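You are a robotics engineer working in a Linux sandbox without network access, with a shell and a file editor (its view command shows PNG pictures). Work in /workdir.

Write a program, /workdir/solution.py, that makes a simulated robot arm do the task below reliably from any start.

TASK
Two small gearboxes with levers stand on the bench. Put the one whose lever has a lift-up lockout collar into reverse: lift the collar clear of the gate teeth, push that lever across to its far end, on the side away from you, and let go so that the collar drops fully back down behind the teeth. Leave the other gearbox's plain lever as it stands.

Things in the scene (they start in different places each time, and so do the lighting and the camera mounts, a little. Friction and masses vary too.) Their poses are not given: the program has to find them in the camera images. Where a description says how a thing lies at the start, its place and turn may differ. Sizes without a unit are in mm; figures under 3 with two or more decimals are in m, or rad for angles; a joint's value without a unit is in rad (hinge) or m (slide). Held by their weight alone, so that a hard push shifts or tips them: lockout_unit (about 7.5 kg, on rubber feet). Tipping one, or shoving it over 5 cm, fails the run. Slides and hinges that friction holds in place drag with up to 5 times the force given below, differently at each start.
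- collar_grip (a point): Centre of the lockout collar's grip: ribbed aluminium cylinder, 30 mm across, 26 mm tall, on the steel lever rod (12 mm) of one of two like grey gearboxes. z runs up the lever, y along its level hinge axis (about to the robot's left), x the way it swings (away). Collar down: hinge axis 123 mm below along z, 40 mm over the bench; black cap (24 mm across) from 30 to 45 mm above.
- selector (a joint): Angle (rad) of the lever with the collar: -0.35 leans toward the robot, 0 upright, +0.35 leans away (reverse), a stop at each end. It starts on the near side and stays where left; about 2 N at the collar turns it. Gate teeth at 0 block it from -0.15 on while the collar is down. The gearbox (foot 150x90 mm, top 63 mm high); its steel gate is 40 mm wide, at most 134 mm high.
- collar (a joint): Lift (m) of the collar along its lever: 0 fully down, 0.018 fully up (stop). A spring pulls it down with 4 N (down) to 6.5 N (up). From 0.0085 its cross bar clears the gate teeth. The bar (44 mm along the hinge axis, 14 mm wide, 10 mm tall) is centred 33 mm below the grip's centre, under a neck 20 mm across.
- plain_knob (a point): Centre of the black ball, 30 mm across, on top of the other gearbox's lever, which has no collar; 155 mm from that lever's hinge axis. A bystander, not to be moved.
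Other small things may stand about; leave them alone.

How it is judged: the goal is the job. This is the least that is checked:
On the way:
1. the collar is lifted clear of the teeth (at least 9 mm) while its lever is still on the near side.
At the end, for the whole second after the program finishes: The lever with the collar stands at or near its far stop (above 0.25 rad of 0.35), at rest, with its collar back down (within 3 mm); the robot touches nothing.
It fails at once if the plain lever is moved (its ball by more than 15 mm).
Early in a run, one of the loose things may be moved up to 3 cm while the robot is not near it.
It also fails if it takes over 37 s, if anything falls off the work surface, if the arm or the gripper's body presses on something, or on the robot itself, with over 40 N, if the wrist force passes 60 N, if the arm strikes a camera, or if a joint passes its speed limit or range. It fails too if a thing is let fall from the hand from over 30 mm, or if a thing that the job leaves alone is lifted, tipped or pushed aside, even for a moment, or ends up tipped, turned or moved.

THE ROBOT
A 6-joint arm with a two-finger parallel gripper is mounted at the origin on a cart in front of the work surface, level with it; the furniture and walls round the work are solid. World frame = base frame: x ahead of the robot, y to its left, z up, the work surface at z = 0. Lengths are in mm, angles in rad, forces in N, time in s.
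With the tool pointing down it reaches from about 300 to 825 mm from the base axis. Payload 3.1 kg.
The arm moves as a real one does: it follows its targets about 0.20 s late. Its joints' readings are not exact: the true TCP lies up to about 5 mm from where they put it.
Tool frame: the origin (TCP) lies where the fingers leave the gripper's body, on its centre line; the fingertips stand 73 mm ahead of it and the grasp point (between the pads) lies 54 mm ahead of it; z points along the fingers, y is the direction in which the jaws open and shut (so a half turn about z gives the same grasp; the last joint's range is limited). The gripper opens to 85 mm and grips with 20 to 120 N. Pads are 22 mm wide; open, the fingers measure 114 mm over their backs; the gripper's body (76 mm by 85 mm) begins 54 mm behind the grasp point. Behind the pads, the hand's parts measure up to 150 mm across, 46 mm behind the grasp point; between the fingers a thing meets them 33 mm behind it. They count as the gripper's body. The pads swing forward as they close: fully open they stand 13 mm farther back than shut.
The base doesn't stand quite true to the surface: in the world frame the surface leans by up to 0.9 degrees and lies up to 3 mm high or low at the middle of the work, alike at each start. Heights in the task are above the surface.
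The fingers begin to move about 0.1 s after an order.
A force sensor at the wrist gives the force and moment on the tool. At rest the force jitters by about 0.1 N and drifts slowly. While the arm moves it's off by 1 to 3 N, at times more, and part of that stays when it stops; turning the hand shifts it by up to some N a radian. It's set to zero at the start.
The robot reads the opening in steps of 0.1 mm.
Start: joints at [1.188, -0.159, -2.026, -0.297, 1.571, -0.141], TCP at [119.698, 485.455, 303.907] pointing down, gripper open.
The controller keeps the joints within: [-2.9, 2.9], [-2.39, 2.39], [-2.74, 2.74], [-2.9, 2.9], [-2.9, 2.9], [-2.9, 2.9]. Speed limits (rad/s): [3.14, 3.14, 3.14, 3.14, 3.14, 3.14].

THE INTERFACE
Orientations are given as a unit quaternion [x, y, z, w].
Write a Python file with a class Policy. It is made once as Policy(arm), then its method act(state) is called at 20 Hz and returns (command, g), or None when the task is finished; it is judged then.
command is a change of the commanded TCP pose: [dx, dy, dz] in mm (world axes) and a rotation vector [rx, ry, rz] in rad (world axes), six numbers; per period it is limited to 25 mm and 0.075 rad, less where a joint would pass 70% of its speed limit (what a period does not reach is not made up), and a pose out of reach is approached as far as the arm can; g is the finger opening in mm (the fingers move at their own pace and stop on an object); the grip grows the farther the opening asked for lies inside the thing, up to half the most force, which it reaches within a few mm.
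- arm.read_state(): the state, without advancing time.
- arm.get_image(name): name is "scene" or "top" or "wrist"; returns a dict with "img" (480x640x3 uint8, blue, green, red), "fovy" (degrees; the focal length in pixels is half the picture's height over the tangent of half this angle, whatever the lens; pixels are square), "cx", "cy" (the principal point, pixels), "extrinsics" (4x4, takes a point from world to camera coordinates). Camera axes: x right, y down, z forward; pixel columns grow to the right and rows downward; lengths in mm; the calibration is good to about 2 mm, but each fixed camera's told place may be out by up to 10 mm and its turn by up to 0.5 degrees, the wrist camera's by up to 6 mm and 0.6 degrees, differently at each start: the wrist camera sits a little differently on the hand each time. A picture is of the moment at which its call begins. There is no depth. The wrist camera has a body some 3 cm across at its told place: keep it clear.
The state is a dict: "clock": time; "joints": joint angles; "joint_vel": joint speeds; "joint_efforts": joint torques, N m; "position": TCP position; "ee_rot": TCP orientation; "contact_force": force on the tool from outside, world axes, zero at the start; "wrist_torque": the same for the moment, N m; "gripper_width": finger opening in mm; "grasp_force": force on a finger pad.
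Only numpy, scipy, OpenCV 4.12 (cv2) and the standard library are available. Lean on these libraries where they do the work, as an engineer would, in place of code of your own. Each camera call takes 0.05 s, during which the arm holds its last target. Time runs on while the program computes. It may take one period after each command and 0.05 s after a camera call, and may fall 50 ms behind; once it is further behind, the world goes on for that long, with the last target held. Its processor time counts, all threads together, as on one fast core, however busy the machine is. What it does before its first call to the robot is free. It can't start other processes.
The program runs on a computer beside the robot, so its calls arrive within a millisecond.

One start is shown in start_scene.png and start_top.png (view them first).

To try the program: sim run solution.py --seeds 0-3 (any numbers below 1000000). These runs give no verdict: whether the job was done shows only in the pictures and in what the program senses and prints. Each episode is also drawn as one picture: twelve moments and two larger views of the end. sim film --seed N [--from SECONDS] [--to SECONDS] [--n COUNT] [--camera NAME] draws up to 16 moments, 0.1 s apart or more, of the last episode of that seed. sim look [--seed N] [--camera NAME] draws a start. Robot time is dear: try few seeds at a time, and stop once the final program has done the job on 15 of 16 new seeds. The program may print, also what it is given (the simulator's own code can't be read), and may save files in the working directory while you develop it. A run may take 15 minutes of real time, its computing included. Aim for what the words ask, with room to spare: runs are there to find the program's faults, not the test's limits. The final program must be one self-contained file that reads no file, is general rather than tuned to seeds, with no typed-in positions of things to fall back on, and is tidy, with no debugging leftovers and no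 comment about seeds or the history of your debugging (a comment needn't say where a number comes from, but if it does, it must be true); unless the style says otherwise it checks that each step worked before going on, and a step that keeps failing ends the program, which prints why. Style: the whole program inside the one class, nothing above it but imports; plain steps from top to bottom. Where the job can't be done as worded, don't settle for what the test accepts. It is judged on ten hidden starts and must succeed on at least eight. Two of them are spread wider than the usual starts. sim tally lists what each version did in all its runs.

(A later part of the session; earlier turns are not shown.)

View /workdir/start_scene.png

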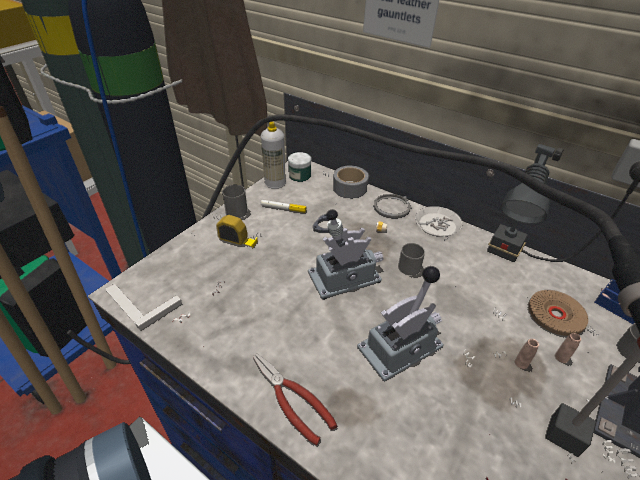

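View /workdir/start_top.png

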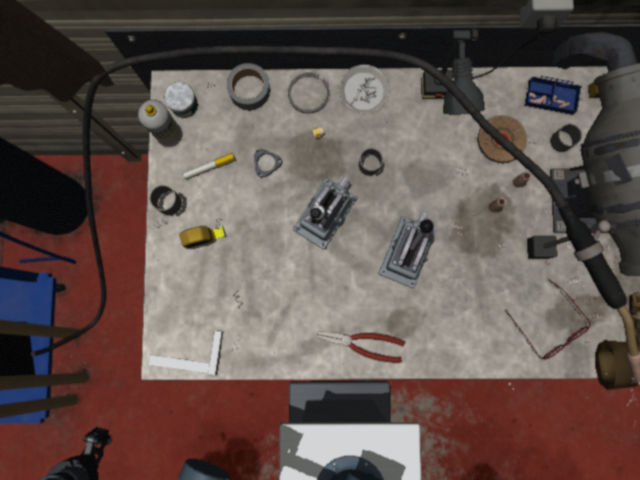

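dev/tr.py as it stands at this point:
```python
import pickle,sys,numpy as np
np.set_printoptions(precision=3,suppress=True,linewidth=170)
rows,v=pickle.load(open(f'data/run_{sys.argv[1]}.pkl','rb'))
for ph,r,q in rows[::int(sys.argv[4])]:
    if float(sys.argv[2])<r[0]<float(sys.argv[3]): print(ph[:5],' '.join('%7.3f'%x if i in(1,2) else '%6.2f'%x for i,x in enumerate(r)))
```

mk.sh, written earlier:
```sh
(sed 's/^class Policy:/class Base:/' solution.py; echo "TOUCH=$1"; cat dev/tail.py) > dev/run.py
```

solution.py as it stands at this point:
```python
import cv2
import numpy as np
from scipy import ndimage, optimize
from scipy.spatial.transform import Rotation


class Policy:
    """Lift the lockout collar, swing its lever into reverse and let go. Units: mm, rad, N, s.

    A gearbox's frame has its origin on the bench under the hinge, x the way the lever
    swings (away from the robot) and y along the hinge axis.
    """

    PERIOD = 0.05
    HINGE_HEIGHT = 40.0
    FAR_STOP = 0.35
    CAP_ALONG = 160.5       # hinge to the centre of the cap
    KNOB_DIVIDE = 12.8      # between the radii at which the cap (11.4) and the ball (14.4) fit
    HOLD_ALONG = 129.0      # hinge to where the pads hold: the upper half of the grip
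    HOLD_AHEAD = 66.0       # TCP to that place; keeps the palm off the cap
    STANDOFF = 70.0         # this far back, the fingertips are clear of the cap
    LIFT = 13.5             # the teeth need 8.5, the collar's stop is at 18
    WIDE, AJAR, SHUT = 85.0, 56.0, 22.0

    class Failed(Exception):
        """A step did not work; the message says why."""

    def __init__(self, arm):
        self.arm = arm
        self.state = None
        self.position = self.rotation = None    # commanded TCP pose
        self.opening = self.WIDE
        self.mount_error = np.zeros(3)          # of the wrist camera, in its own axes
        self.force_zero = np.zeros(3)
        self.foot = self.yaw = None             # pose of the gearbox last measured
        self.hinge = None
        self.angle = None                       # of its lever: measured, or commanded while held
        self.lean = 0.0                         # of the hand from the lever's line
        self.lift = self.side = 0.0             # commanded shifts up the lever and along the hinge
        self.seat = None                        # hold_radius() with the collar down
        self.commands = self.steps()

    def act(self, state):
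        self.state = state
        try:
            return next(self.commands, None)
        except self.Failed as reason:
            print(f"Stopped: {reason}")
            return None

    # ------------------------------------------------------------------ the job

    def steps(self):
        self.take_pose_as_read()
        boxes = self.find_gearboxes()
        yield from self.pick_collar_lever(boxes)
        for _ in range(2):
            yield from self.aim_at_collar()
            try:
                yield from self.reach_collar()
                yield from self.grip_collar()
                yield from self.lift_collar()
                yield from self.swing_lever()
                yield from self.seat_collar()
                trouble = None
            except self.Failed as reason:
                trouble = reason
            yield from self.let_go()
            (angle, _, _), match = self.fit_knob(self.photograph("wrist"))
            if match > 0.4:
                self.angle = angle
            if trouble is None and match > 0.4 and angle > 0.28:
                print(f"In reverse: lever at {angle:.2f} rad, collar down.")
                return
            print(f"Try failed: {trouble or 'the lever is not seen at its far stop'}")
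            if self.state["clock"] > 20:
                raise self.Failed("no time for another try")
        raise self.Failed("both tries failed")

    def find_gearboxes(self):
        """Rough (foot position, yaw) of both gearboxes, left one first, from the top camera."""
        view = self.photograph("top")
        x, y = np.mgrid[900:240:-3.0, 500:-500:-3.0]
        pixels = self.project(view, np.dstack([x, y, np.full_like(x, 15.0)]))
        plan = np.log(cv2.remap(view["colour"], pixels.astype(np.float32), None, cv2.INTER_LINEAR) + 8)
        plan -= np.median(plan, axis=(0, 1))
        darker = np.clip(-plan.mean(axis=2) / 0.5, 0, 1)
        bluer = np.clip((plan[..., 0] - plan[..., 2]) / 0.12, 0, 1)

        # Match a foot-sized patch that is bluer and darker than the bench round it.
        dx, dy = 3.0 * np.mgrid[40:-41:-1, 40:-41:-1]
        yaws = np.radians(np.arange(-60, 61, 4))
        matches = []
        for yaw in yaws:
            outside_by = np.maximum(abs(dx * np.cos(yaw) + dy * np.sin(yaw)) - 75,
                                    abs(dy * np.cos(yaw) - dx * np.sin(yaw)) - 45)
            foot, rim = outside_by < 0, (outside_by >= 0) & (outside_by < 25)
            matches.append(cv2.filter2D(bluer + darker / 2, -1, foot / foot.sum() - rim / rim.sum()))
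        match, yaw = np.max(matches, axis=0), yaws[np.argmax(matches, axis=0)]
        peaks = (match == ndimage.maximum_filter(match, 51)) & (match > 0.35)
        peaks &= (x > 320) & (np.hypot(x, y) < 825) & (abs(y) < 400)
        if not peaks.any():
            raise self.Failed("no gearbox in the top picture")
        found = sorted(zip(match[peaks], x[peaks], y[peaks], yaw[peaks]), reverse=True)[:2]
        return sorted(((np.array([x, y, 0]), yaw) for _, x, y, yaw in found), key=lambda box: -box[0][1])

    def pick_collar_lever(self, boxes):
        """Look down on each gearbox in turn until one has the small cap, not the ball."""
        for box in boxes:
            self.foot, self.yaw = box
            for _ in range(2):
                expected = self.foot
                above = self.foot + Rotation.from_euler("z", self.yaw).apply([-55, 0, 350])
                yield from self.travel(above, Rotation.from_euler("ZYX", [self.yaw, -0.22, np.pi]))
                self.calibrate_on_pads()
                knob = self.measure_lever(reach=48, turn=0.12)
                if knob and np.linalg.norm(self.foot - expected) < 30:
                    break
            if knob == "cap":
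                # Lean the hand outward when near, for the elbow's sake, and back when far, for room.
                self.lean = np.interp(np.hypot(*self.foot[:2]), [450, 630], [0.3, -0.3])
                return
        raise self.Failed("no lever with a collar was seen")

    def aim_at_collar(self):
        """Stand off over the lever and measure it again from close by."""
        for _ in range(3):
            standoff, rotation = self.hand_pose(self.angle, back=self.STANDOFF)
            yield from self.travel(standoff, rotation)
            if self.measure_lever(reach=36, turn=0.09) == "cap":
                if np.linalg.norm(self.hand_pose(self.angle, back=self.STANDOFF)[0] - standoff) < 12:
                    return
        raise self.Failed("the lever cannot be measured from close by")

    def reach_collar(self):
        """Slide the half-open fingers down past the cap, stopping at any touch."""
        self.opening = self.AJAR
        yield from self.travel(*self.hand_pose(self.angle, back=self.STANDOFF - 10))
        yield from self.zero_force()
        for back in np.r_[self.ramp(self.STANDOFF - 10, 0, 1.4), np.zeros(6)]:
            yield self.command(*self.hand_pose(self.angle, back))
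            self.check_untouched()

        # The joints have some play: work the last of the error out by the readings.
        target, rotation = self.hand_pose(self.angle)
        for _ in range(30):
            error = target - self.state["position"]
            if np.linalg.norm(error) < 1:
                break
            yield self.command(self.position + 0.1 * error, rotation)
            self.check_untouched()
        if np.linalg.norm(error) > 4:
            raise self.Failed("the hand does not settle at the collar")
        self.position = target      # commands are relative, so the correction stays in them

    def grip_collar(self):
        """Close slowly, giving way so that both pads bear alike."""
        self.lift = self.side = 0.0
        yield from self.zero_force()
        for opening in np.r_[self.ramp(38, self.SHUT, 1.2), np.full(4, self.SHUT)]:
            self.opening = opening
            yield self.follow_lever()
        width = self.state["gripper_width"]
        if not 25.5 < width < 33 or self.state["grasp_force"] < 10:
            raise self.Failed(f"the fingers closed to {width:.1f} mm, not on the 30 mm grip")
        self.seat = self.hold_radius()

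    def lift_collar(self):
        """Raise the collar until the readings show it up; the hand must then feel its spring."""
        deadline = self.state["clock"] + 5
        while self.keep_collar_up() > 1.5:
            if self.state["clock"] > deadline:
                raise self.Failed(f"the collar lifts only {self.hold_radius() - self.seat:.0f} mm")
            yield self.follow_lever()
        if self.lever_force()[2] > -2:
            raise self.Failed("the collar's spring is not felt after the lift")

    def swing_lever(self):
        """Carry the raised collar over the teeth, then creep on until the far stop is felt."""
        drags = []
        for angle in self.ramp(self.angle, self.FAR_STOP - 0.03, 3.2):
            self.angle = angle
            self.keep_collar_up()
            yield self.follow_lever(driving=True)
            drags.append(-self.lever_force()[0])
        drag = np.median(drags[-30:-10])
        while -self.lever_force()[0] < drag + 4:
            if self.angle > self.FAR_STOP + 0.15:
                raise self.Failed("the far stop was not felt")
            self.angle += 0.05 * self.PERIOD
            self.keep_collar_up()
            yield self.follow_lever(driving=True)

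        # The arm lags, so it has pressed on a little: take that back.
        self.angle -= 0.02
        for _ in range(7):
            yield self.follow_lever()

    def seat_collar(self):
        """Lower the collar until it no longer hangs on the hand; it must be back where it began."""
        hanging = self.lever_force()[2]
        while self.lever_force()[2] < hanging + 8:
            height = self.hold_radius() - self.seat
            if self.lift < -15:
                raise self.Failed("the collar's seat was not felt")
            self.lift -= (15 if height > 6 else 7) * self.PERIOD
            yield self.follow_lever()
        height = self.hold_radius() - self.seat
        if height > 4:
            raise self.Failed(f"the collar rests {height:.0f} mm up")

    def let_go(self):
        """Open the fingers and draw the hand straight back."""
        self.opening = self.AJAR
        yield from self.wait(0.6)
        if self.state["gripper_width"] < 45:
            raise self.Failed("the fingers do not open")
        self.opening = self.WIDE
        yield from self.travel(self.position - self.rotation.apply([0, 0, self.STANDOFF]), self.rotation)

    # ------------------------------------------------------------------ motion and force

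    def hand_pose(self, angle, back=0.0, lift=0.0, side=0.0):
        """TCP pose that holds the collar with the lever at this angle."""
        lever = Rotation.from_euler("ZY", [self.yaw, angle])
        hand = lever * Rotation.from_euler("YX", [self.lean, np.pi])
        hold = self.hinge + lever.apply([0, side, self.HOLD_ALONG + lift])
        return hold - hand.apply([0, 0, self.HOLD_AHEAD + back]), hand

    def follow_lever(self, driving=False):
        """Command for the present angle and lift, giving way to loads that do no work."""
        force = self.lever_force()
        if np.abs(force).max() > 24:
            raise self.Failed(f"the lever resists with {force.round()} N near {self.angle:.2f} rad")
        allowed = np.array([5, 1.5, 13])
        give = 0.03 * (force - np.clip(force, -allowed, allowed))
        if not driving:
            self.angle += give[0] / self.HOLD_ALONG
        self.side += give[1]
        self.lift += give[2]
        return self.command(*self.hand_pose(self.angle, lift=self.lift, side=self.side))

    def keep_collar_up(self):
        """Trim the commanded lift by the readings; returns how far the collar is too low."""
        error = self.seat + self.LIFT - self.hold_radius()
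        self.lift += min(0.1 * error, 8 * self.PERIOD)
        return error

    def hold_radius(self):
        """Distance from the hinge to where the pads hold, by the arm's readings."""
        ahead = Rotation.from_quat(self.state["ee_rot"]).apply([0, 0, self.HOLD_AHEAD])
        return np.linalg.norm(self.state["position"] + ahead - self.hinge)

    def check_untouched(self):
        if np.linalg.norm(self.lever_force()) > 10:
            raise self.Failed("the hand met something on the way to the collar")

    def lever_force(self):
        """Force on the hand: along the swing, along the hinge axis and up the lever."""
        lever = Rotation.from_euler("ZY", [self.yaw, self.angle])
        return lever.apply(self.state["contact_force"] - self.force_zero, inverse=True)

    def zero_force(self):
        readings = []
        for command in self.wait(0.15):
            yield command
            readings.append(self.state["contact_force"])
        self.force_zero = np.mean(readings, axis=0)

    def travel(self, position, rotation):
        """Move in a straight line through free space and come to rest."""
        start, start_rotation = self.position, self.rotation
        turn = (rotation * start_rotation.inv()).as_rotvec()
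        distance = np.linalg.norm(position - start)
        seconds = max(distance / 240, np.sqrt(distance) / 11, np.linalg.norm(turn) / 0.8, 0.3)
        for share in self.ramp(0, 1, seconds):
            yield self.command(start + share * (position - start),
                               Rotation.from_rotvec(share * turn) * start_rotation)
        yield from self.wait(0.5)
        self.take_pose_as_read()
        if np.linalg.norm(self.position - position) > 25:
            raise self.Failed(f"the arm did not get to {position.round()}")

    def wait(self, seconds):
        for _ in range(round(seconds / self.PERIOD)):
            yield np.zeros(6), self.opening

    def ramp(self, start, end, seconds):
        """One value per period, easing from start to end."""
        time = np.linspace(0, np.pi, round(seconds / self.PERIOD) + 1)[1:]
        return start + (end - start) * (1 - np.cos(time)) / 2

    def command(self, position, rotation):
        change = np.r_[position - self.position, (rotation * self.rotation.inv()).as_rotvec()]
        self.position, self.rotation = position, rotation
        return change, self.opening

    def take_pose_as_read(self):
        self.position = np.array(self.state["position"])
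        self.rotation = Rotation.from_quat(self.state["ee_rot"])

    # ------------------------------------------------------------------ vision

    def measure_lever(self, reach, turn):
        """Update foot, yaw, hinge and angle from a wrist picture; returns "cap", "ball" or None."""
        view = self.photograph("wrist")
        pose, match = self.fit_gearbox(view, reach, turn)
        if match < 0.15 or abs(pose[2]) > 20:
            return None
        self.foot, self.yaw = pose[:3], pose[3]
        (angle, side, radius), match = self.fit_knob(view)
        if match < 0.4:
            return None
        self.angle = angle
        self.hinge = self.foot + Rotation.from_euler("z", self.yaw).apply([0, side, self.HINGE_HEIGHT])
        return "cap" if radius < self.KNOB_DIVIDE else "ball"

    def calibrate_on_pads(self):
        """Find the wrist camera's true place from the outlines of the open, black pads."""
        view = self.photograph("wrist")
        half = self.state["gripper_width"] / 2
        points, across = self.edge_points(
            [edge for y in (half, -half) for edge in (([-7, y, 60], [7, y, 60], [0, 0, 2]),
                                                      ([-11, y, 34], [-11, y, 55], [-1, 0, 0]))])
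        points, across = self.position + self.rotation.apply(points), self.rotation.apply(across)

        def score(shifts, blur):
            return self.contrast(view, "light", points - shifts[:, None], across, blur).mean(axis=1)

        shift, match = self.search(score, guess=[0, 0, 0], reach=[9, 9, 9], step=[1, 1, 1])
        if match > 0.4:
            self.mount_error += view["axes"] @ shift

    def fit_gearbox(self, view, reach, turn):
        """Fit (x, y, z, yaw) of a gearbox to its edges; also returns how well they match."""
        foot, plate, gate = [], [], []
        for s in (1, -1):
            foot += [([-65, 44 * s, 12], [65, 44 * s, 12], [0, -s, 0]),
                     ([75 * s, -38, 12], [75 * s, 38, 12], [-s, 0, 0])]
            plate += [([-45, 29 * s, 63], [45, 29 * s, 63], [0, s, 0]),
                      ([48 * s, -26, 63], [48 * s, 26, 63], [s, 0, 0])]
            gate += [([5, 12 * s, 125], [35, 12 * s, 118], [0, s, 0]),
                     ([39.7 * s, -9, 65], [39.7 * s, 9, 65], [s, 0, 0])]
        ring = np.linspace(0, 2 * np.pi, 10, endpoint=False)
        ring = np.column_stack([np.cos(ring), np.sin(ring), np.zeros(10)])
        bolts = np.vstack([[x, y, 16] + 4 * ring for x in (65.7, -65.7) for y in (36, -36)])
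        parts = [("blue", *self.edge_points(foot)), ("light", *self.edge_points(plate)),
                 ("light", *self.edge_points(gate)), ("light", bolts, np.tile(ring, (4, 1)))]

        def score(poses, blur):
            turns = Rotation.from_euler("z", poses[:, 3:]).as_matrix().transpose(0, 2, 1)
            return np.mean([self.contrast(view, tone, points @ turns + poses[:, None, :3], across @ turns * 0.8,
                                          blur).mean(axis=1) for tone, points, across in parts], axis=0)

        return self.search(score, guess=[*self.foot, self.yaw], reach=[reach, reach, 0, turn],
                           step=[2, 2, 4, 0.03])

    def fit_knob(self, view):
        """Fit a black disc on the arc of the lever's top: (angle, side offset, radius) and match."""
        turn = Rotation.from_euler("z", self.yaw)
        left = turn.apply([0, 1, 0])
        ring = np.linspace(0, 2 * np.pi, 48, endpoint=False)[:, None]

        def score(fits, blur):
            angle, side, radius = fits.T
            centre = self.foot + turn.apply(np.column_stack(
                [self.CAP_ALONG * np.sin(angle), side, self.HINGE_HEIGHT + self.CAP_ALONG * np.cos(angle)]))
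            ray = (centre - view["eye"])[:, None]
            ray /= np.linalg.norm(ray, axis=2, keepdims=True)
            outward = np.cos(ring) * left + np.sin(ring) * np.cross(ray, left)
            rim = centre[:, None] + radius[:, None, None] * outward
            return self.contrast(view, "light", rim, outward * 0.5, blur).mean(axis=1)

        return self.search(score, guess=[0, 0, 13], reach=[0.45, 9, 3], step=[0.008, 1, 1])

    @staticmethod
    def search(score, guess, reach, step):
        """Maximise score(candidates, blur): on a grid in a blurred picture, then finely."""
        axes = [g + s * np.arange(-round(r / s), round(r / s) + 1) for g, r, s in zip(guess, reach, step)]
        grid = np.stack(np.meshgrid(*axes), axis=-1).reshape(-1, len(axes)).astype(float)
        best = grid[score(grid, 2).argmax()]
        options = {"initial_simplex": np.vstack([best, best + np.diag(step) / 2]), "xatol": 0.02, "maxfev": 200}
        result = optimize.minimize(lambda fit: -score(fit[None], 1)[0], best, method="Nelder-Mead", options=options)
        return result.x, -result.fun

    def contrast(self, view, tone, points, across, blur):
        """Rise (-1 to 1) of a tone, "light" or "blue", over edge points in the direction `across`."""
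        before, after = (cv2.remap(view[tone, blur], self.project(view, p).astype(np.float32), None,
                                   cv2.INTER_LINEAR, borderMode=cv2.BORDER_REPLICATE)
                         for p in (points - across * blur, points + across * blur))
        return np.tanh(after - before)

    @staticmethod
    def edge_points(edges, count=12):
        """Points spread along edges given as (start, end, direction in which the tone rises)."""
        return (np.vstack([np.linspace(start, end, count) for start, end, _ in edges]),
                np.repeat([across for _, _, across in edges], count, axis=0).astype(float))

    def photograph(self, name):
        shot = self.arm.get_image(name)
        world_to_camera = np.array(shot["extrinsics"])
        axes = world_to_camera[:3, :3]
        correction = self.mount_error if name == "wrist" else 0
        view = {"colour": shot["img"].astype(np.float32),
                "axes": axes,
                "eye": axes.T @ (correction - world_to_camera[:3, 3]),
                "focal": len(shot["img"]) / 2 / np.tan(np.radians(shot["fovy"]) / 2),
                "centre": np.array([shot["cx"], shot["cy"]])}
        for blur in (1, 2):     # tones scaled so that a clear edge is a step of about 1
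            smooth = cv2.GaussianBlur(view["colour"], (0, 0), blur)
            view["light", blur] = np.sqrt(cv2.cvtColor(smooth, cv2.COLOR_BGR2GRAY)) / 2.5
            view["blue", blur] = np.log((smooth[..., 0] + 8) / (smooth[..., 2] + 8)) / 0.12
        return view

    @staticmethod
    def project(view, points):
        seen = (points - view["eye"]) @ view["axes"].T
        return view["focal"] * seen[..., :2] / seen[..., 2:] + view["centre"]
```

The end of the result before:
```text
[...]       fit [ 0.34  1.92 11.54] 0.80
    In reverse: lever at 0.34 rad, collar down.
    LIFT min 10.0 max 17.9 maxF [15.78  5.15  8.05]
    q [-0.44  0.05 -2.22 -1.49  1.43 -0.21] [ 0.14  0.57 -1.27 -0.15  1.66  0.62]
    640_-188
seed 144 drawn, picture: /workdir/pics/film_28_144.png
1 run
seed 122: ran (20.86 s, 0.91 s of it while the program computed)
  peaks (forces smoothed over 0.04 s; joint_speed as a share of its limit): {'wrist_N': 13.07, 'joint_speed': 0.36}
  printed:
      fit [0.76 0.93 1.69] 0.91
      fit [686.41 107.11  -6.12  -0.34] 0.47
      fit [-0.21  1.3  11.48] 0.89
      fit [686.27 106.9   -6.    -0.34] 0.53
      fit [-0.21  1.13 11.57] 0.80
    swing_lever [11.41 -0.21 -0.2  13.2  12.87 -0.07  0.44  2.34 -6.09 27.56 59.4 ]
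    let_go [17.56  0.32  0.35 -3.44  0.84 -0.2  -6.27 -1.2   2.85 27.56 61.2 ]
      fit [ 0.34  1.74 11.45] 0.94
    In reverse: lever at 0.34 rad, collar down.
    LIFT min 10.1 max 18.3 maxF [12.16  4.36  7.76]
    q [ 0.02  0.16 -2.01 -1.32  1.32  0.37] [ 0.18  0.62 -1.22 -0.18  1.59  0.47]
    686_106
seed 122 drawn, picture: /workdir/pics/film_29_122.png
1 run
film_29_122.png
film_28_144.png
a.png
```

```bash
cd /workdir; python3 dev/tr.py 640_-188 13 19 3; python3 dev/tr.py 686_106 11 13 2
```

View /workdir/pics/film_28_144.png

```text
lift_  13.09  -0.237  -0.236   5.20   0.77  -0.02   1.61  -1.73  -3.80  27.56  59.28
lift_  13.24  -0.237  -0.235   6.40   2.73  -0.05  -2.30  -2.04  -4.33  27.56  59.34
lift_  13.39  -0.238  -0.232   7.60   4.86  -0.08  -6.98  -1.68  -4.71  27.56  59.46
lift_  13.54  -0.238  -0.233   8.80   6.39  -0.10  -5.89  -1.89  -5.13  27.56  59.40
lift_  13.69  -0.239  -0.233  10.00   7.73  -0.16  -5.13  -2.20  -5.43  27.56  59.36
lift_  13.84  -0.239  -0.234  11.20   9.41  -0.23  -3.96  -2.62  -5.49  27.56  59.34
lift_  13.99  -0.239  -0.234  12.29  10.86  -0.41  -2.86  -3.68  -5.62  27.56  59.30
lift_  14.14  -0.239  -0.235  12.99  12.11  -0.66  -2.28  -4.45  -5.88  27.56  59.33
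swing  14.29  -0.237  -0.235  13.52  13.00  -0.98  -1.60  -5.14  -6.22  27.56  59.35
swing  14.44  -0.230  -0.235  13.73  13.51  -1.22  -0.51  -3.98  -6.04  27.56  59.37
swing  14.59  -0.218  -0.238  13.90  13.45  -1.43   6.72  -4.00  -5.37  27.56  59.49
swing  14.74  -0.199  -0.237  14.24  12.54  -1.65   2.95  -3.76  -5.40  27.56  59.62
swing  14.89  -0.175  -0.233  15.05  10.65  -1.75  -6.46  -1.52  -5.99  27.56  59.86
swing  15.04  -0.147  -0.208  15.99  11.27  -1.75  -5.98   1.20  -6.45  27.56  59.87
swing  15.19  -0.115  -0.182  16.73  11.82  -1.74  -6.42   1.71  -6.31  27.56  59.86
swing  15.34  -0.079  -0.152  17.29  12.34  -1.74  -5.80   1.18  -6.73  27.56  59.85
swing  15.49  -0.041  -0.118  17.73  12.72  -1.74  -6.01   1.55  -6.94  27.56  59.85
swing  15.64  -0.000  -0.080  17.99  13.70  -1.71  -5.47   1.86  -6.95  27.56  59.83
swing  15.79   0.041  -0.038  17.43  17.30  -1.71  -6.04   0.71  -7.70  27.56  59.78
swing  15.94   0.082   0.003  16.12  18.48  -1.71  -5.90   1.17  -7.32  27.56  59.84
swing  16.09   0.122   0.044  14.90  17.80  -1.71  -5.98   1.55  -7.71  27.56  59.84
swing  16.24   0.160   0.084  14.00  16.72  -1.71  -5.93   1.41  -7.86  27.56  59.86
swing  16.39   0.196   0.123  13.40  15.74  -1.71  -5.33   1.42  -7.48  27.56  59.88
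swing  16.54   0.228   0.159  13.04  15.06  -1.70  -6.11   1.08  -7.51  27.56  59.89
swing  16.69   0.257   0.193  12.83  14.65  -1.70  -5.27   1.25  -7.66  27.56  59.90
swing  16.84   0.280   0.224  12.70  14.41  -1.70  -5.93   0.95  -7.18  27.56  59.91
swing  16.99   0.299   0.250  12.62  14.29  -1.69  -5.66   1.67  -7.47  27.56  59.91
swing  17.14   0.312   0.271  12.57  14.23  -1.69  -5.61   1.41  -7.33  27.56  59.91
swing  17.29   0.319   0.286  12.53  14.19  -1.69  -5.65   1.34  -7.27  27.56  59.91
swing  17.44   0.322   0.297  12.49  14.17  -1.69  -5.76   1.38  -7.56  27.56  59.91
swing  17.59   0.330   0.302  12.46  14.14  -1.68  -5.51   1.43  -7.57  27.56  59.91
swing  17.74   0.337   0.309  12.44  14.13  -1.68  -5.66   1.58  -7.58  27.56  59.91
swing  17.89   0.345   0.316  12.43  14.11  -1.67  -5.64   1.54  -7.51  27.56  59.91
swing  18.04   0.352   0.323  12.41  14.12  -1.67  -5.81   1.20  -7.56  27.56  59.91
swing  18.19   0.360   0.331  12.39  14.11  -1.66  -5.48   1.74  -7.59  27.56  59.91
swing  18.34   0.367   0.338  12.38  14.11  -1.66  -5.44   1.38  -7.49  27.56  59.91
swing  18.49   0.375   0.346  12.36  14.10  -1.66  -5.37   1.51  -7.66  27.56  59.91
swing  18.64   0.354   0.350  12.37  13.64  -1.65 -13.87   1.56  -7.29  27.56  60.06
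swing  18.79   0.347   0.351  12.37  12.82  -1.63 -15.78   1.92  -7.22  27.56  60.16
seat_  18.94   0.343   0.348  11.62  11.48  -1.63  -8.46   0.86  -7.71  27.56  59.95
lift_  11.01  -0.211  -0.202  11.20  10.03  -0.15  -2.49   0.46  -5.52  27.56  59.44
lift_  11.11  -0.211  -0.202  11.89  10.90  -0.15  -1.64   0.99  -5.73  27.56  59.40
lift_  11.21  -0.211  -0.203  12.41  11.70  -0.14  -0.60   1.74  -5.82  27.56  59.37
lift_  11.31  -0.211  -0.203  12.80  12.35  -0.12   0.05   1.91  -5.94  27.56  59.38
swing  11.41  -0.211  -0.203  13.20  12.87  -0.07   0.44   2.34  -6.09  27.56  59.40
swing  11.51  -0.209  -0.204  13.39  13.25  -0.01   1.30   2.52  -6.20  27.56  59.41
swing  11.61  -0.203  -0.204  13.53  13.51   0.08   2.44   3.10  -6.10  27.56  59.44
swing  11.71  -0.196  -0.206  13.65  13.44   0.22   3.78   3.92  -5.68  27.56  59.49
swing  11.81  -0.186  -0.215  13.93  12.44   0.36   4.54   4.16  -5.24  27.56  59.48
swing  11.91  -0.174  -0.217  14.40  11.72   0.43   2.46   1.85  -5.09  27.56  59.53
swing  12.01  -0.159  -0.214  15.02  10.76   0.43  -2.76  -1.38  -5.61  27.56  59.70
swing  12.11  -0.143  -0.196  15.62  11.42   0.42  -2.07  -1.52  -5.81  27.56  59.67
swing  12.21  -0.124  -0.174  15.95  12.84   0.39  -3.05  -2.06  -5.74  27.56  59.71
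swing  12.31  -0.104  -0.155  16.05  13.77   0.37  -2.69  -1.66  -5.94  27.56  59.72
swing  12.41  -0.082  -0.137  16.09  13.98   0.37  -3.19  -1.10  -6.54  27.56  59.74
swing  12.51  -0.059  -0.118  16.10  14.09   0.37  -3.18  -1.63  -6.41  27.56  59.74
swing  12.61  -0.035  -0.097  16.11  14.10   0.37  -2.80  -1.07  -6.32  27.56  59.74
swing  12.71  -0.010  -0.074  16.04  14.69   0.37  -3.02  -1.10  -6.71  27.56  59.70
swing  12.81   0.015  -0.050  15.72  16.13   0.37  -2.97  -1.31  -6.90  27.56  59.69
swing  12.91   0.041  -0.024  14.98  18.50   0.36  -3.53  -1.70  -7.56  27.56  59.69
```

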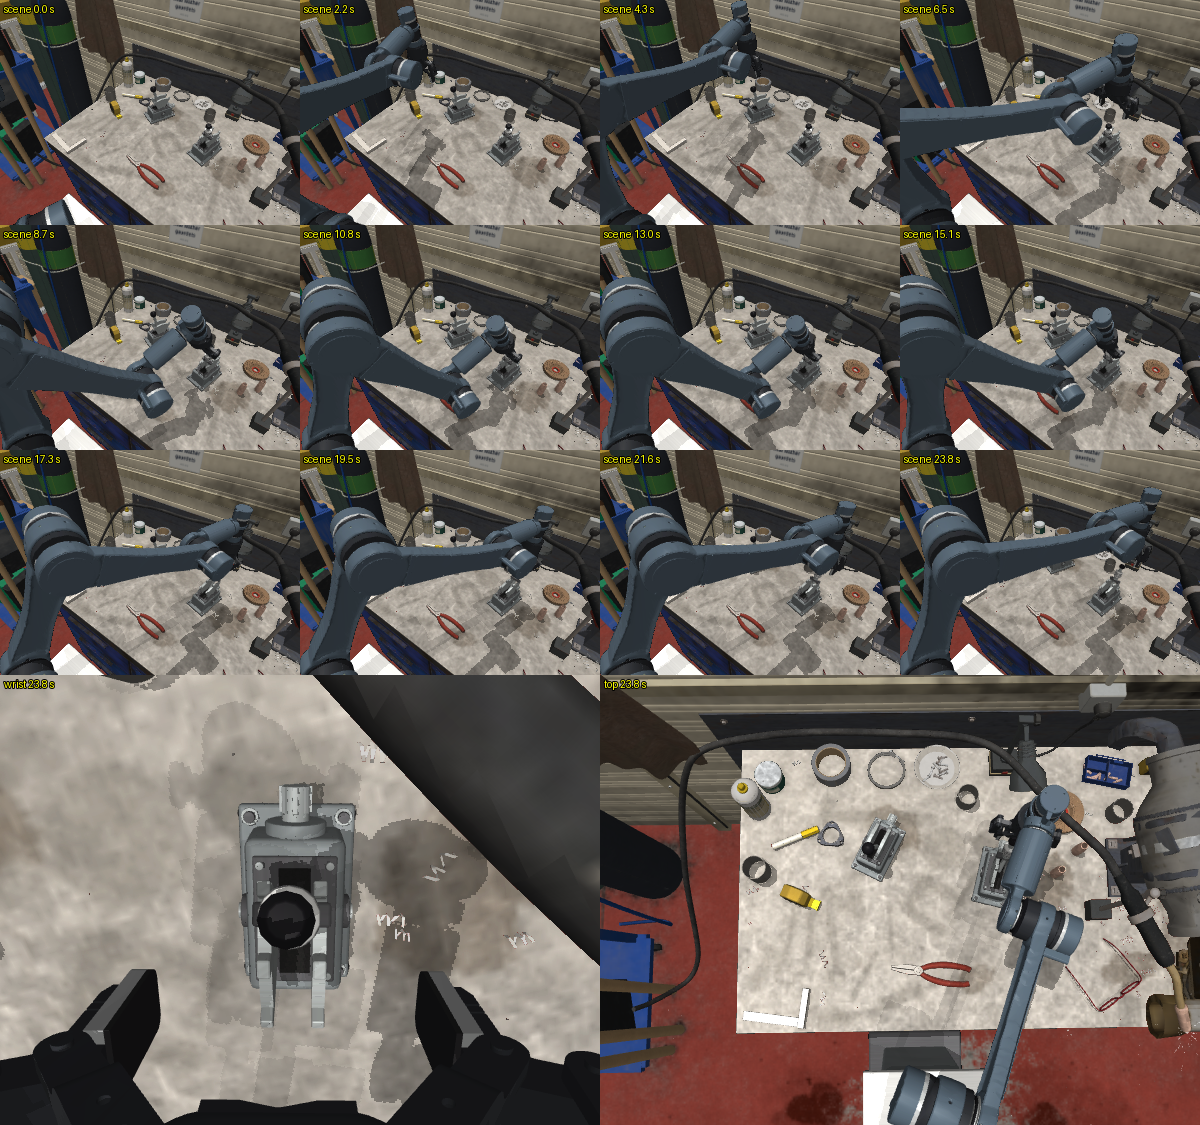

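```bash
cd /workdir; cat > dev/clr.py <<'E'
import sys,numpy as np;sys.path.insert(0,'.')
from solution import *
from scipy.spatial.distance import cdist
O=np.load('data/dist.npy');P=Policy(None)
h=np.array([[957,-144,167],[837,-209,241],[737,-270,297],[660,-331,331],[586,-374,353]],float);hose=np.vstack([np.linspace(a,b,15) for a,b in zip(h,h[1:])])
def body(p,R):
    z=R.apply([0,0,1]);w=p-159.91*z;r=np.sqrt(w[0]**2+w[1]**2-70.29**2);q1=np.arctan2(w[1],w[0])-np.arctan2(70.29,r)
    n=np.array([-np.sin(q1),np.cos(q1),0]);l=np.cross(z,n);l/=np.linalg.norm(l);w1=w-207.65*l
    S=[(np.linspace(w,w1,8),42),(np.linspace(w1,w1-90*n,4),52),(np.linspace(p-20*z,w-60*z,8),42),(p[None]+R.apply([[77,3,-70]]),20),(p+R.apply(np.linspace([0,-50,10],[0,50,10],5)),20)]
    return np.vstack([s for s,_ in S]),np.concatenate([[r]*len(s) for s,r in S]),w1[2]-52
for tab in(([450,560,600,700],[.3,0,0,-.3]),([450,630],[.3,-.3]),([450,660],[.3,-.3]),([450,660],[.3,-.2])):
    res=[]
    for i,o in enumerate(O):
        for k in(0,1):
            t,u=o[k],o[1-k];P.yaw=t[2];P.hinge=np.r_[t[:2],36];P.lean=np.interp(np.hypot(*t[:2]),*tab)
            a=np.linspace(-.35,.35,7);kn=np.c_[u[0]+155*np.sin(a)*np.cos(u[2]),u[1]+155*np.sin(a)*np.sin(u[2]),36+155*np.cos(a)]
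            B=[body(*P.hand_pose(a,b,l)) for a,b,l in[(-.33,0,0),(-.15,0,14),(0,0,14),(.2,0,14),(.36,0,14),(.35,0,0),(.35,35,0),(.35,70,0)]]
            res.append((min((cdist(X,kn).min(1)-r-15).min() for X,r,_ in B),min((cdist(X,hose).min(1)-r-11).min() for X,r,_ in B),min(b[2] for b in B),100+i,k))
    R=np.array(res);print(tab,'low',R[:,2].min().round());print('  knob',R[R[:,0].argsort()[:5]][:,[0,3,4]].round().tolist());print('  hose',R[R[:,1].argsort()[:7]][:,[1,3,4]].round().tolist())
E
python3 dev/clr.py
```

```text
([450, 560, 600, 700], [0.3, 0, 0, -0.3]) low 166.0
  knob [[83.0, 156.0, 0.0], [85.0, 156.0, 1.0], [106.0, 164.0, 1.0], [110.0, 134.0, 0.0], [112.0, 164.0, 0.0]]
  hose [[-19.0, 145.0, 1.0], [-15.0, 144.0, 1.0], [-14.0, 165.0, 1.0], [-5.0, 111.0, 1.0], [-4.0, 147.0, 1.0], [-3.0, 138.0, 1.0], [5.0, 103.0, 1.0]]
([450, 630], [0.3, -0.3]) low 166.0
  knob [[83.0, 156.0, 0.0], [84.0, 156.0, 1.0], [105.0, 164.0, 1.0], [110.0, 134.0, 0.0], [111.0, 164.0, 0.0]]
  hose [[-19.0, 145.0, 1.0], [-7.0, 144.0, 1.0], [-5.0, 165.0, 1.0], [-3.0, 111.0, 1.0], [3.0, 147.0, 1.0], [11.0, 138.0, 1.0], [18.0, 103.0, 1.0]]
([450, 660], [0.3, -0.3]) low 166.0
  knob [[83.0, 156.0, 0.0], [85.0, 156.0, 1.0], [106.0, 164.0, 1.0], [110.0, 134.0, 0.0], [112.0, 164.0, 0.0]]
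  hose [[-19.0, 145.0, 1.0], [-11.0, 165.0, 1.0], [-7.0, 144.0, 1.0], [-5.0, 111.0, 1.0], [-3.0, 147.0, 1.0], [5.0, 138.0, 1.0], [12.0, 103.0, 1.0]]
([450, 660], [0.3, -0.2]) low 196.0
  knob [[84.0, 156.0, 0.0], [86.0, 156.0, 1.0], [106.0, 164.0, 1.0], [112.0, 164.0, 0.0], [112.0, 134.0, 0.0]]
  hose [[-24.0, 145.0, 1.0], [-17.0, 144.0, 1.0], [-14.0, 165.0, 1.0], [-7.0, 147.0, 1.0], [-6.0, 111.0, 1.0], [-5.0, 138.0, 1.0], [7.0, 103.0, 1.0]]
```

```bash
cd /workdir; python3 - <<'E'
s=open('solution.py').read()
def rep(a,b):
    global s
    assert a in s,a
    s=s.replace(a,b)
rep('self.position - self.rotation.apply([0, 0, self.STANDOFF])','self.position + [0, 0, self.STANDOFF]')
rep('draw the hand straight back','draw the hand straight up')
rep('0.03, 3.2)','0.03, 4.5)')
rep('drags[-30:-10]','drags[-45:-15]')
rep('LIFT = 13.5 ','LIFT = 14.0 ')
rep('> 20:\n                raise','> 18:\n                raise')
rep('np.abs(force).max() > 24','np.any(abs(force) > [24, 20, 30])')
open('solution.py','w').write(s)
E
sh dev/mk.sh 0; for s in 178 134 169 156; do sim run dev/run.py --seeds $s | grep -v -e '_collar' -e 'end \[' -e swing_ -e let_go -e '1 run'; done
```

```text
seed 178: ran (21.83 s, 0.88 s of it while the program computed)
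  peaks (forces smoothed over 0.04 s; joint_speed as a share of its limit): {'wrist_N': 12.61, 'joint_speed': 0.27}
  printed:
      fit [-5.92 -0.02 -0.36] 0.93
      fit [531.75 222.44  -7.79  -0.18] 0.39
      fit [-0.27  1.85 11.64] 0.74
      fit [531.66 222.05  -7.43  -0.18] 0.40
      fit [-0.27  1.92 11.71] 0.83
      fit [ 0.34  1.69 11.79] 0.73
    In reverse: lever at 0.34 rad, collar down.
    LIFT min 12.6 max 17.2 maxF [10.62  5.49  6.95]
    q [ 0.2  -0.16 -2.29 -1.2   1.36  0.37] [ 0.42  0.37 -1.5  -0.02  1.66  0.57]
    531_222
seed 178 drawn, picture: /workdir/pics/film_30_178.png
seed 134: ran (26.18 s, 1.43 s of it while the program computed)
  peaks (forces smoothed over 0.04 s; joint_speed as a share of its limit): {'wrist_N': 15.62, 'joint_speed': 0.32}
  printed:
      fit [-5.51 -2.01  0.4 ] 0.92
      fit [734.96  22.37  -4.96  -0.35] 0.34
      fit [ 0.06  0.97 14.6 ] 0.47
      fit [ 0.04 -0.01 -0.05] 0.93
      fit [ 558.8  -161.3    -3.39   -0.26] 0.33
      fit [-0.29  1.09 11.61] 0.74
      fit [ 558.5  -161.4    -2.15   -0.25] 0.36
      fit [-0.29  0.95 11.72] 0.76
      fit [ 0.34  1.28 11.77] 0.68
    In reverse: lever at 0.34 rad, collar down.
    LIFT min 10.8 max 18.2 maxF [15.68  3.21  7.07]
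    q [-0.45 -0.17 -2.4  -1.36  1.5  -0.18] [-0.04  0.4  -1.44 -0.01  1.65  0.3 ]
    558_-161
seed 134 drawn, picture: /workdir/pics/film_31_134.png
seed 169: ran (22.49 s, 0.94 s of it while the program computed)
  peaks (forces smoothed over 0.04 s; joint_speed as a share of its limit): {'wrist_N': 14.93, 'joint_speed': 0.26}
  printed:
      fit [ 1.89 -2.29 -2.71] 0.94
      fit [473.26 258.85  -7.99   0.88] 0.42
      fit [-0.28  0.23 11.64] 0.64
      fit [473.47 258.58  -7.3    0.88] 0.39
      fit [-0.28  0.15 11.66] 0.83
      fit [ 0.36  0.51 11.76] 0.86
    In reverse: lever at 0.36 rad, collar down.
    LIFT min 12.6 max 18.3 maxF [11.7   9.39 14.05]
    q [ 0.24 -0.29 -2.38 -0.99  1.42 -0.62] [ 0.47  0.38 -1.43  0.16  1.74 -0.38]
    473_258
seed 169 drawn, picture: /workdir/pics/film_32_169.png
seed 156: ran (24.17 s, 1.52 s of it while the program computed)
  peaks (forces smoothed over 0.04 s; joint_speed as a share of its limit): {'wrist_N': 13.18, 'joint_speed': 0.33}
  printed:
      fit [1.36 1.95 0.3 ] 0.98
      fit [502.31  10.37  -4.88   0.15] 0.42
      fit [ 0.26  0.7  14.26] 0.87
      fit [0.05 0.   0.25] 0.96
      fit [ 509.06 -180.08   -1.57   -0.38] 0.44
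      fit [-0.33  0.86 11.23] 0.87
      fit [ 508.67 -180.38   -2.49   -0.38] 0.40
      fit [-0.33  0.85 11.57] 0.95
      fit [ 0.32  0.73 11.64] 0.96
    In reverse: lever at 0.32 rad, collar down.
    LIFT min 11.5 max 18.2 maxF [13.66  3.8  11.41]
    q [-0.52 -0.43 -2.46 -1.17  1.54 -0.34] [-0.21  0.36 -1.44  0.16  1.65 -0.08]
    508_-180
seed 156 drawn, picture: /workdir/pics/film_33_156.png
```

```bash
cd /workdir; sim run solution.py --seeds 5000-5007 | grep -v printed; sim run solution.py --seeds 5008-5015 | grep -v printed
```

```text
seed 5000: ran (24.29 s, 1.44 s of it while the program computed)
  peaks (forces smoothed over 0.04 s; joint_speed as a share of its limit): {'wrist_N': 10.33, 'joint_speed': 0.28}
    In reverse: lever at 0.33 rad, collar down.
seed 5001: ran (23.08 s, 0.78 s of it while the program computed)
  peaks (forces smoothed over 0.04 s; joint_speed as a share of its limit): {'wrist_N': 14.28, 'joint_speed': 0.41}
    In reverse: lever at 0.34 rad, collar down.
seed 5002: ran (22.14 s, 0.94 s of it while the program computed)
  peaks (forces smoothed over 0.04 s; joint_speed as a share of its limit): {'wrist_N': 17.13, 'joint_speed': 0.33}
    In reverse: lever at 0.34 rad, collar down.
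seed 5003: ran (21.47 s, 1.07 s of it while the program computed)
  peaks (forces smoothed over 0.04 s; joint_speed as a share of its limit): {'wrist_N': 13.17, 'joint_speed': 0.25}
    In reverse: lever at 0.33 rad, collar down.
seed 5004: ran (24.59 s, 1.29 s of it while the program computed)
  peaks (forces smoothed over 0.04 s; joint_speed as a share of its limit): {'wrist_N': 13.55, 'joint_speed': 0.29}
    In reverse: lever at 0.35 rad, collar down.
seed 5005: ran (24.98 s, 1.23 s of it while the program computed)
  peaks (forces smoothed over 0.04 s; joint_speed as a share of its limit): {'wrist_N': 18.34, 'joint_speed': 0.32}
    In reverse: lever at 0.35 rad, collar down.
seed 5006: ran (22.48 s, 0.93 s of it while the program computed)
  peaks (forces smoothed over 0.04 s; joint_speed as a share of its limit): {'wrist_N': 15.31, 'joint_speed': 0.37}
    In reverse: lever at 0.36 rad, collar down.
seed 5007: ran (24.73 s, 1.28 s of it while the program computed)
  peaks (forces smoothed over 0.04 s; joint_speed as a share of its limit): {'wrist_N': 16.73, 'joint_speed': 0.48}
    In reverse: lever at 0.35 rad, collar down.
seed 5000 drawn, picture: /workdir/pics/film_41_5000.png
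seed 5001 drawn, picture: /workdir/pics/film_41_5001.png
seed 5002 drawn, picture: /workdir/pics/film_41_5002.png
seed 5003 drawn, picture: /workdir/pics/film_41_5003.png
seed 5004 drawn, picture: /workdir/pics/film_41_5004.png
seed 5005 drawn, picture: /workdir/pics/film_41_5005.png
seed 5006 drawn, picture: /workdir/pics/film_41_5006.png
seed 5007 drawn, picture: /workdir/pics/film_41_5007.png
8 run
seed 5008: ran (24.76 s, 1.36 s of it while the program computed)
  peaks (forces smoothed over 0.04 s; joint_speed as a share of its limit): {'wrist_N': 15.23, 'joint_speed': 0.43}
    In reverse: lever at 0.35 rad, collar down.
seed 5009: ran (24.65 s, 1.45 s of it while the program computed)
  peaks (forces smoothed over 0.04 s; joint_speed as a share of its limit): {'wrist_N': 14.91, 'joint_speed': 0.3}
    In reverse: lever at 0.34 rad, collar down.
seed 5010: ran (22.17 s, 1.07 s of it while the program computed)
  peaks (forces smoothed over 0.04 s; joint_speed as a share of its limit): {'wrist_N': 16.9, 'joint_speed': 0.42}
    In reverse: lever at 0.36 rad, collar down.
seed 5011: ran (24.36 s, 1.21 s of it while the program computed)
  peaks (forces smoothed over 0.04 s; joint_speed as a share of its limit): {'wrist_N': 10.98, 'joint_speed': 0.37}
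    In reverse: lever at 0.34 rad, collar down.
seed 5012: ran (23.07 s, 0.87 s of it while the program computed)
  peaks (forces smoothed over 0.04 s; joint_speed as a share of its limit): {'wrist_N': 14.75, 'joint_speed': 0.4}
    In reverse: lever at 0.35 rad, collar down.
seed 5013: ran (21.59 s, 0.79 s of it while the program computed)
  peaks (forces smoothed over 0.04 s; joint_speed as a share of its limit): {'wrist_N': 11.07, 'joint_speed': 0.27}
    In reverse: lever at 0.35 rad, collar down.
seed 5014: ran (21.97 s, 0.97 s of it while the program computed)
  peaks (forces smoothed over 0.04 s; joint_speed as a share of its limit): {'wrist_N': 14.08, 'joint_speed': 0.34}
    In reverse: lever at 0.34 rad, collar down.
seed 5015: ran (23.18 s, 0.83 s of it while the program computed)
  peaks (forces smoothed over 0.04 s; joint_speed as a share of its limit): {'wrist_N': 14.88, 'joint_speed': 0.22}
    In reverse: lever at 0.33 rad, collar down.
seed 5008 drawn, picture: /workdir/pics/film_49_5008.png
seed 5009 drawn, picture: /workdir/pics/film_49_5009.png
seed 5010 drawn, picture: /workdir/pics/film_49_5010.png
seed 5011 drawn, picture: /workdir/pics/film_49_5011.png
seed 5012 drawn, picture: /workdir/pics/film_49_5012.png
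seed 5013 drawn, picture: /workdir/pics/film_49_5013.png
seed 5014 drawn, picture: /workdir/pics/film_49_5014.png
seed 5015 drawn, picture: /workdir/pics/film_49_5015.png
8 run
```

```bash
cd /workdir; python3 -c "
import cv2,glob,numpy as np
F=sorted(glob.glob('pics/film_4[19]_50*'));T=[]
for f in F:
    i=cv2.imread(f);z=lambda a:cv2.resize(a,(330,270),interpolation=cv2.INTER_CUBIC)
    T.append(np.hstack([z(i[70:205,90:255]),z(i[520:655,990:1155]),cv2.resize(i[690:1090,180:420],(162,270))]))
cv2.imwrite('pics/a.png',np.vstack([np.hstack(T[k:k+2]) for k in range(0,16,2)]))"; sim tally | tail -8; awk 'length>120' solution.py
```

View /workdir/pics/a.png

```text
version 5, dev/run.py: 3 runs, on seeds 1-3; peak wrist force 19 N, highest fall 0 mm, largest shift of a thing to be left alone 0 mm
version 6, dev/run.py: 6 runs, on seeds 20-25; peak wrist force 0 N, highest fall 0 mm, largest shift of a thing to be left alone 0 mm
version 7, dev/run.py: 6 runs, on seeds 20-25; peak wrist force 20 N, highest fall 0 mm, largest shift of a thing to be left alone 0 mm
version 8, dev/run.py: 1 runs, on seeds 22; peak wrist force 18 N, highest fall 0 mm, largest shift of a thing to be left alone 0 mm
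version 9, dev/run.py: 1 runs, on seeds 24; peak wrist force 14 N, highest fall 0 mm, largest shift of a thing to be left alone 0 mm
version 10, dev/run.py: 2 runs, on seeds 122,144; peak wrist force 17 N, highest fall 0 mm, largest shift of a thing to be left alone 0 mm
version 11, dev/run.py: 4 runs, on seeds 134,156,169,178; peak wrist force 16 N, highest fall 0 mm, largest shift of a thing to be left alone 0 mm
version 12, solution.py as it stands: 16 runs, on seeds 5000-5015; peak wrist force 18 N, highest fall 0 mm, largest shift of a thing to be left alone 0 mm
```

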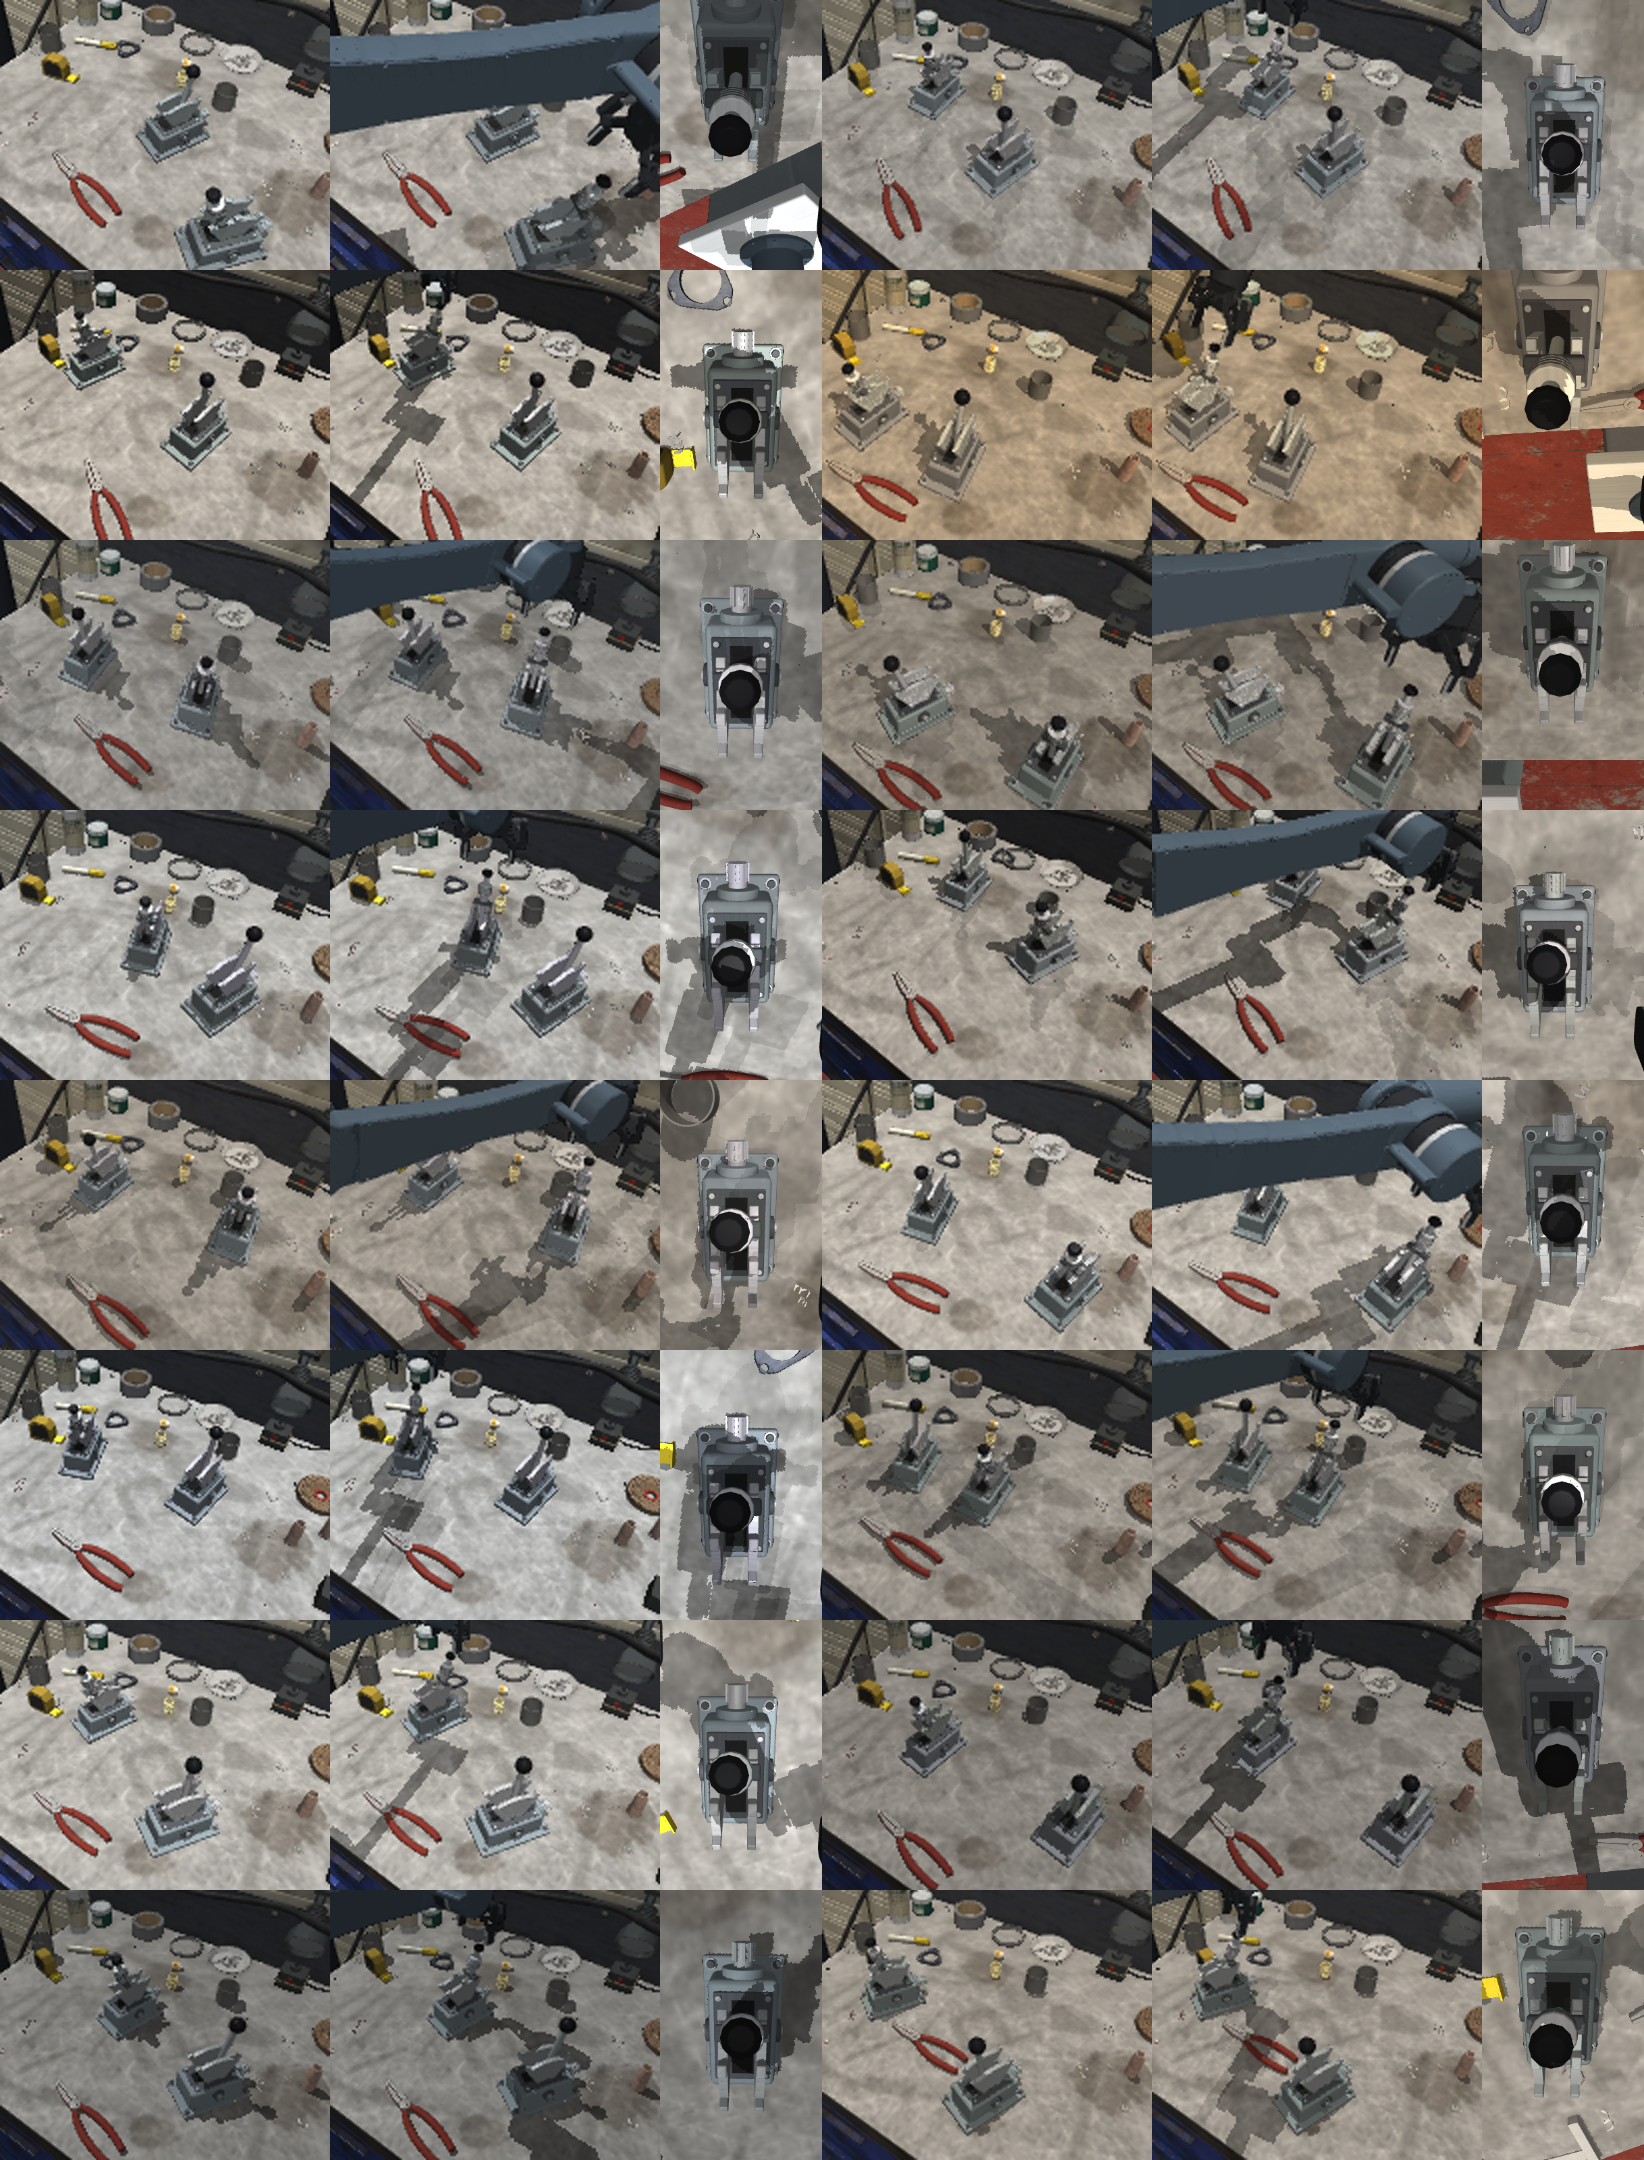

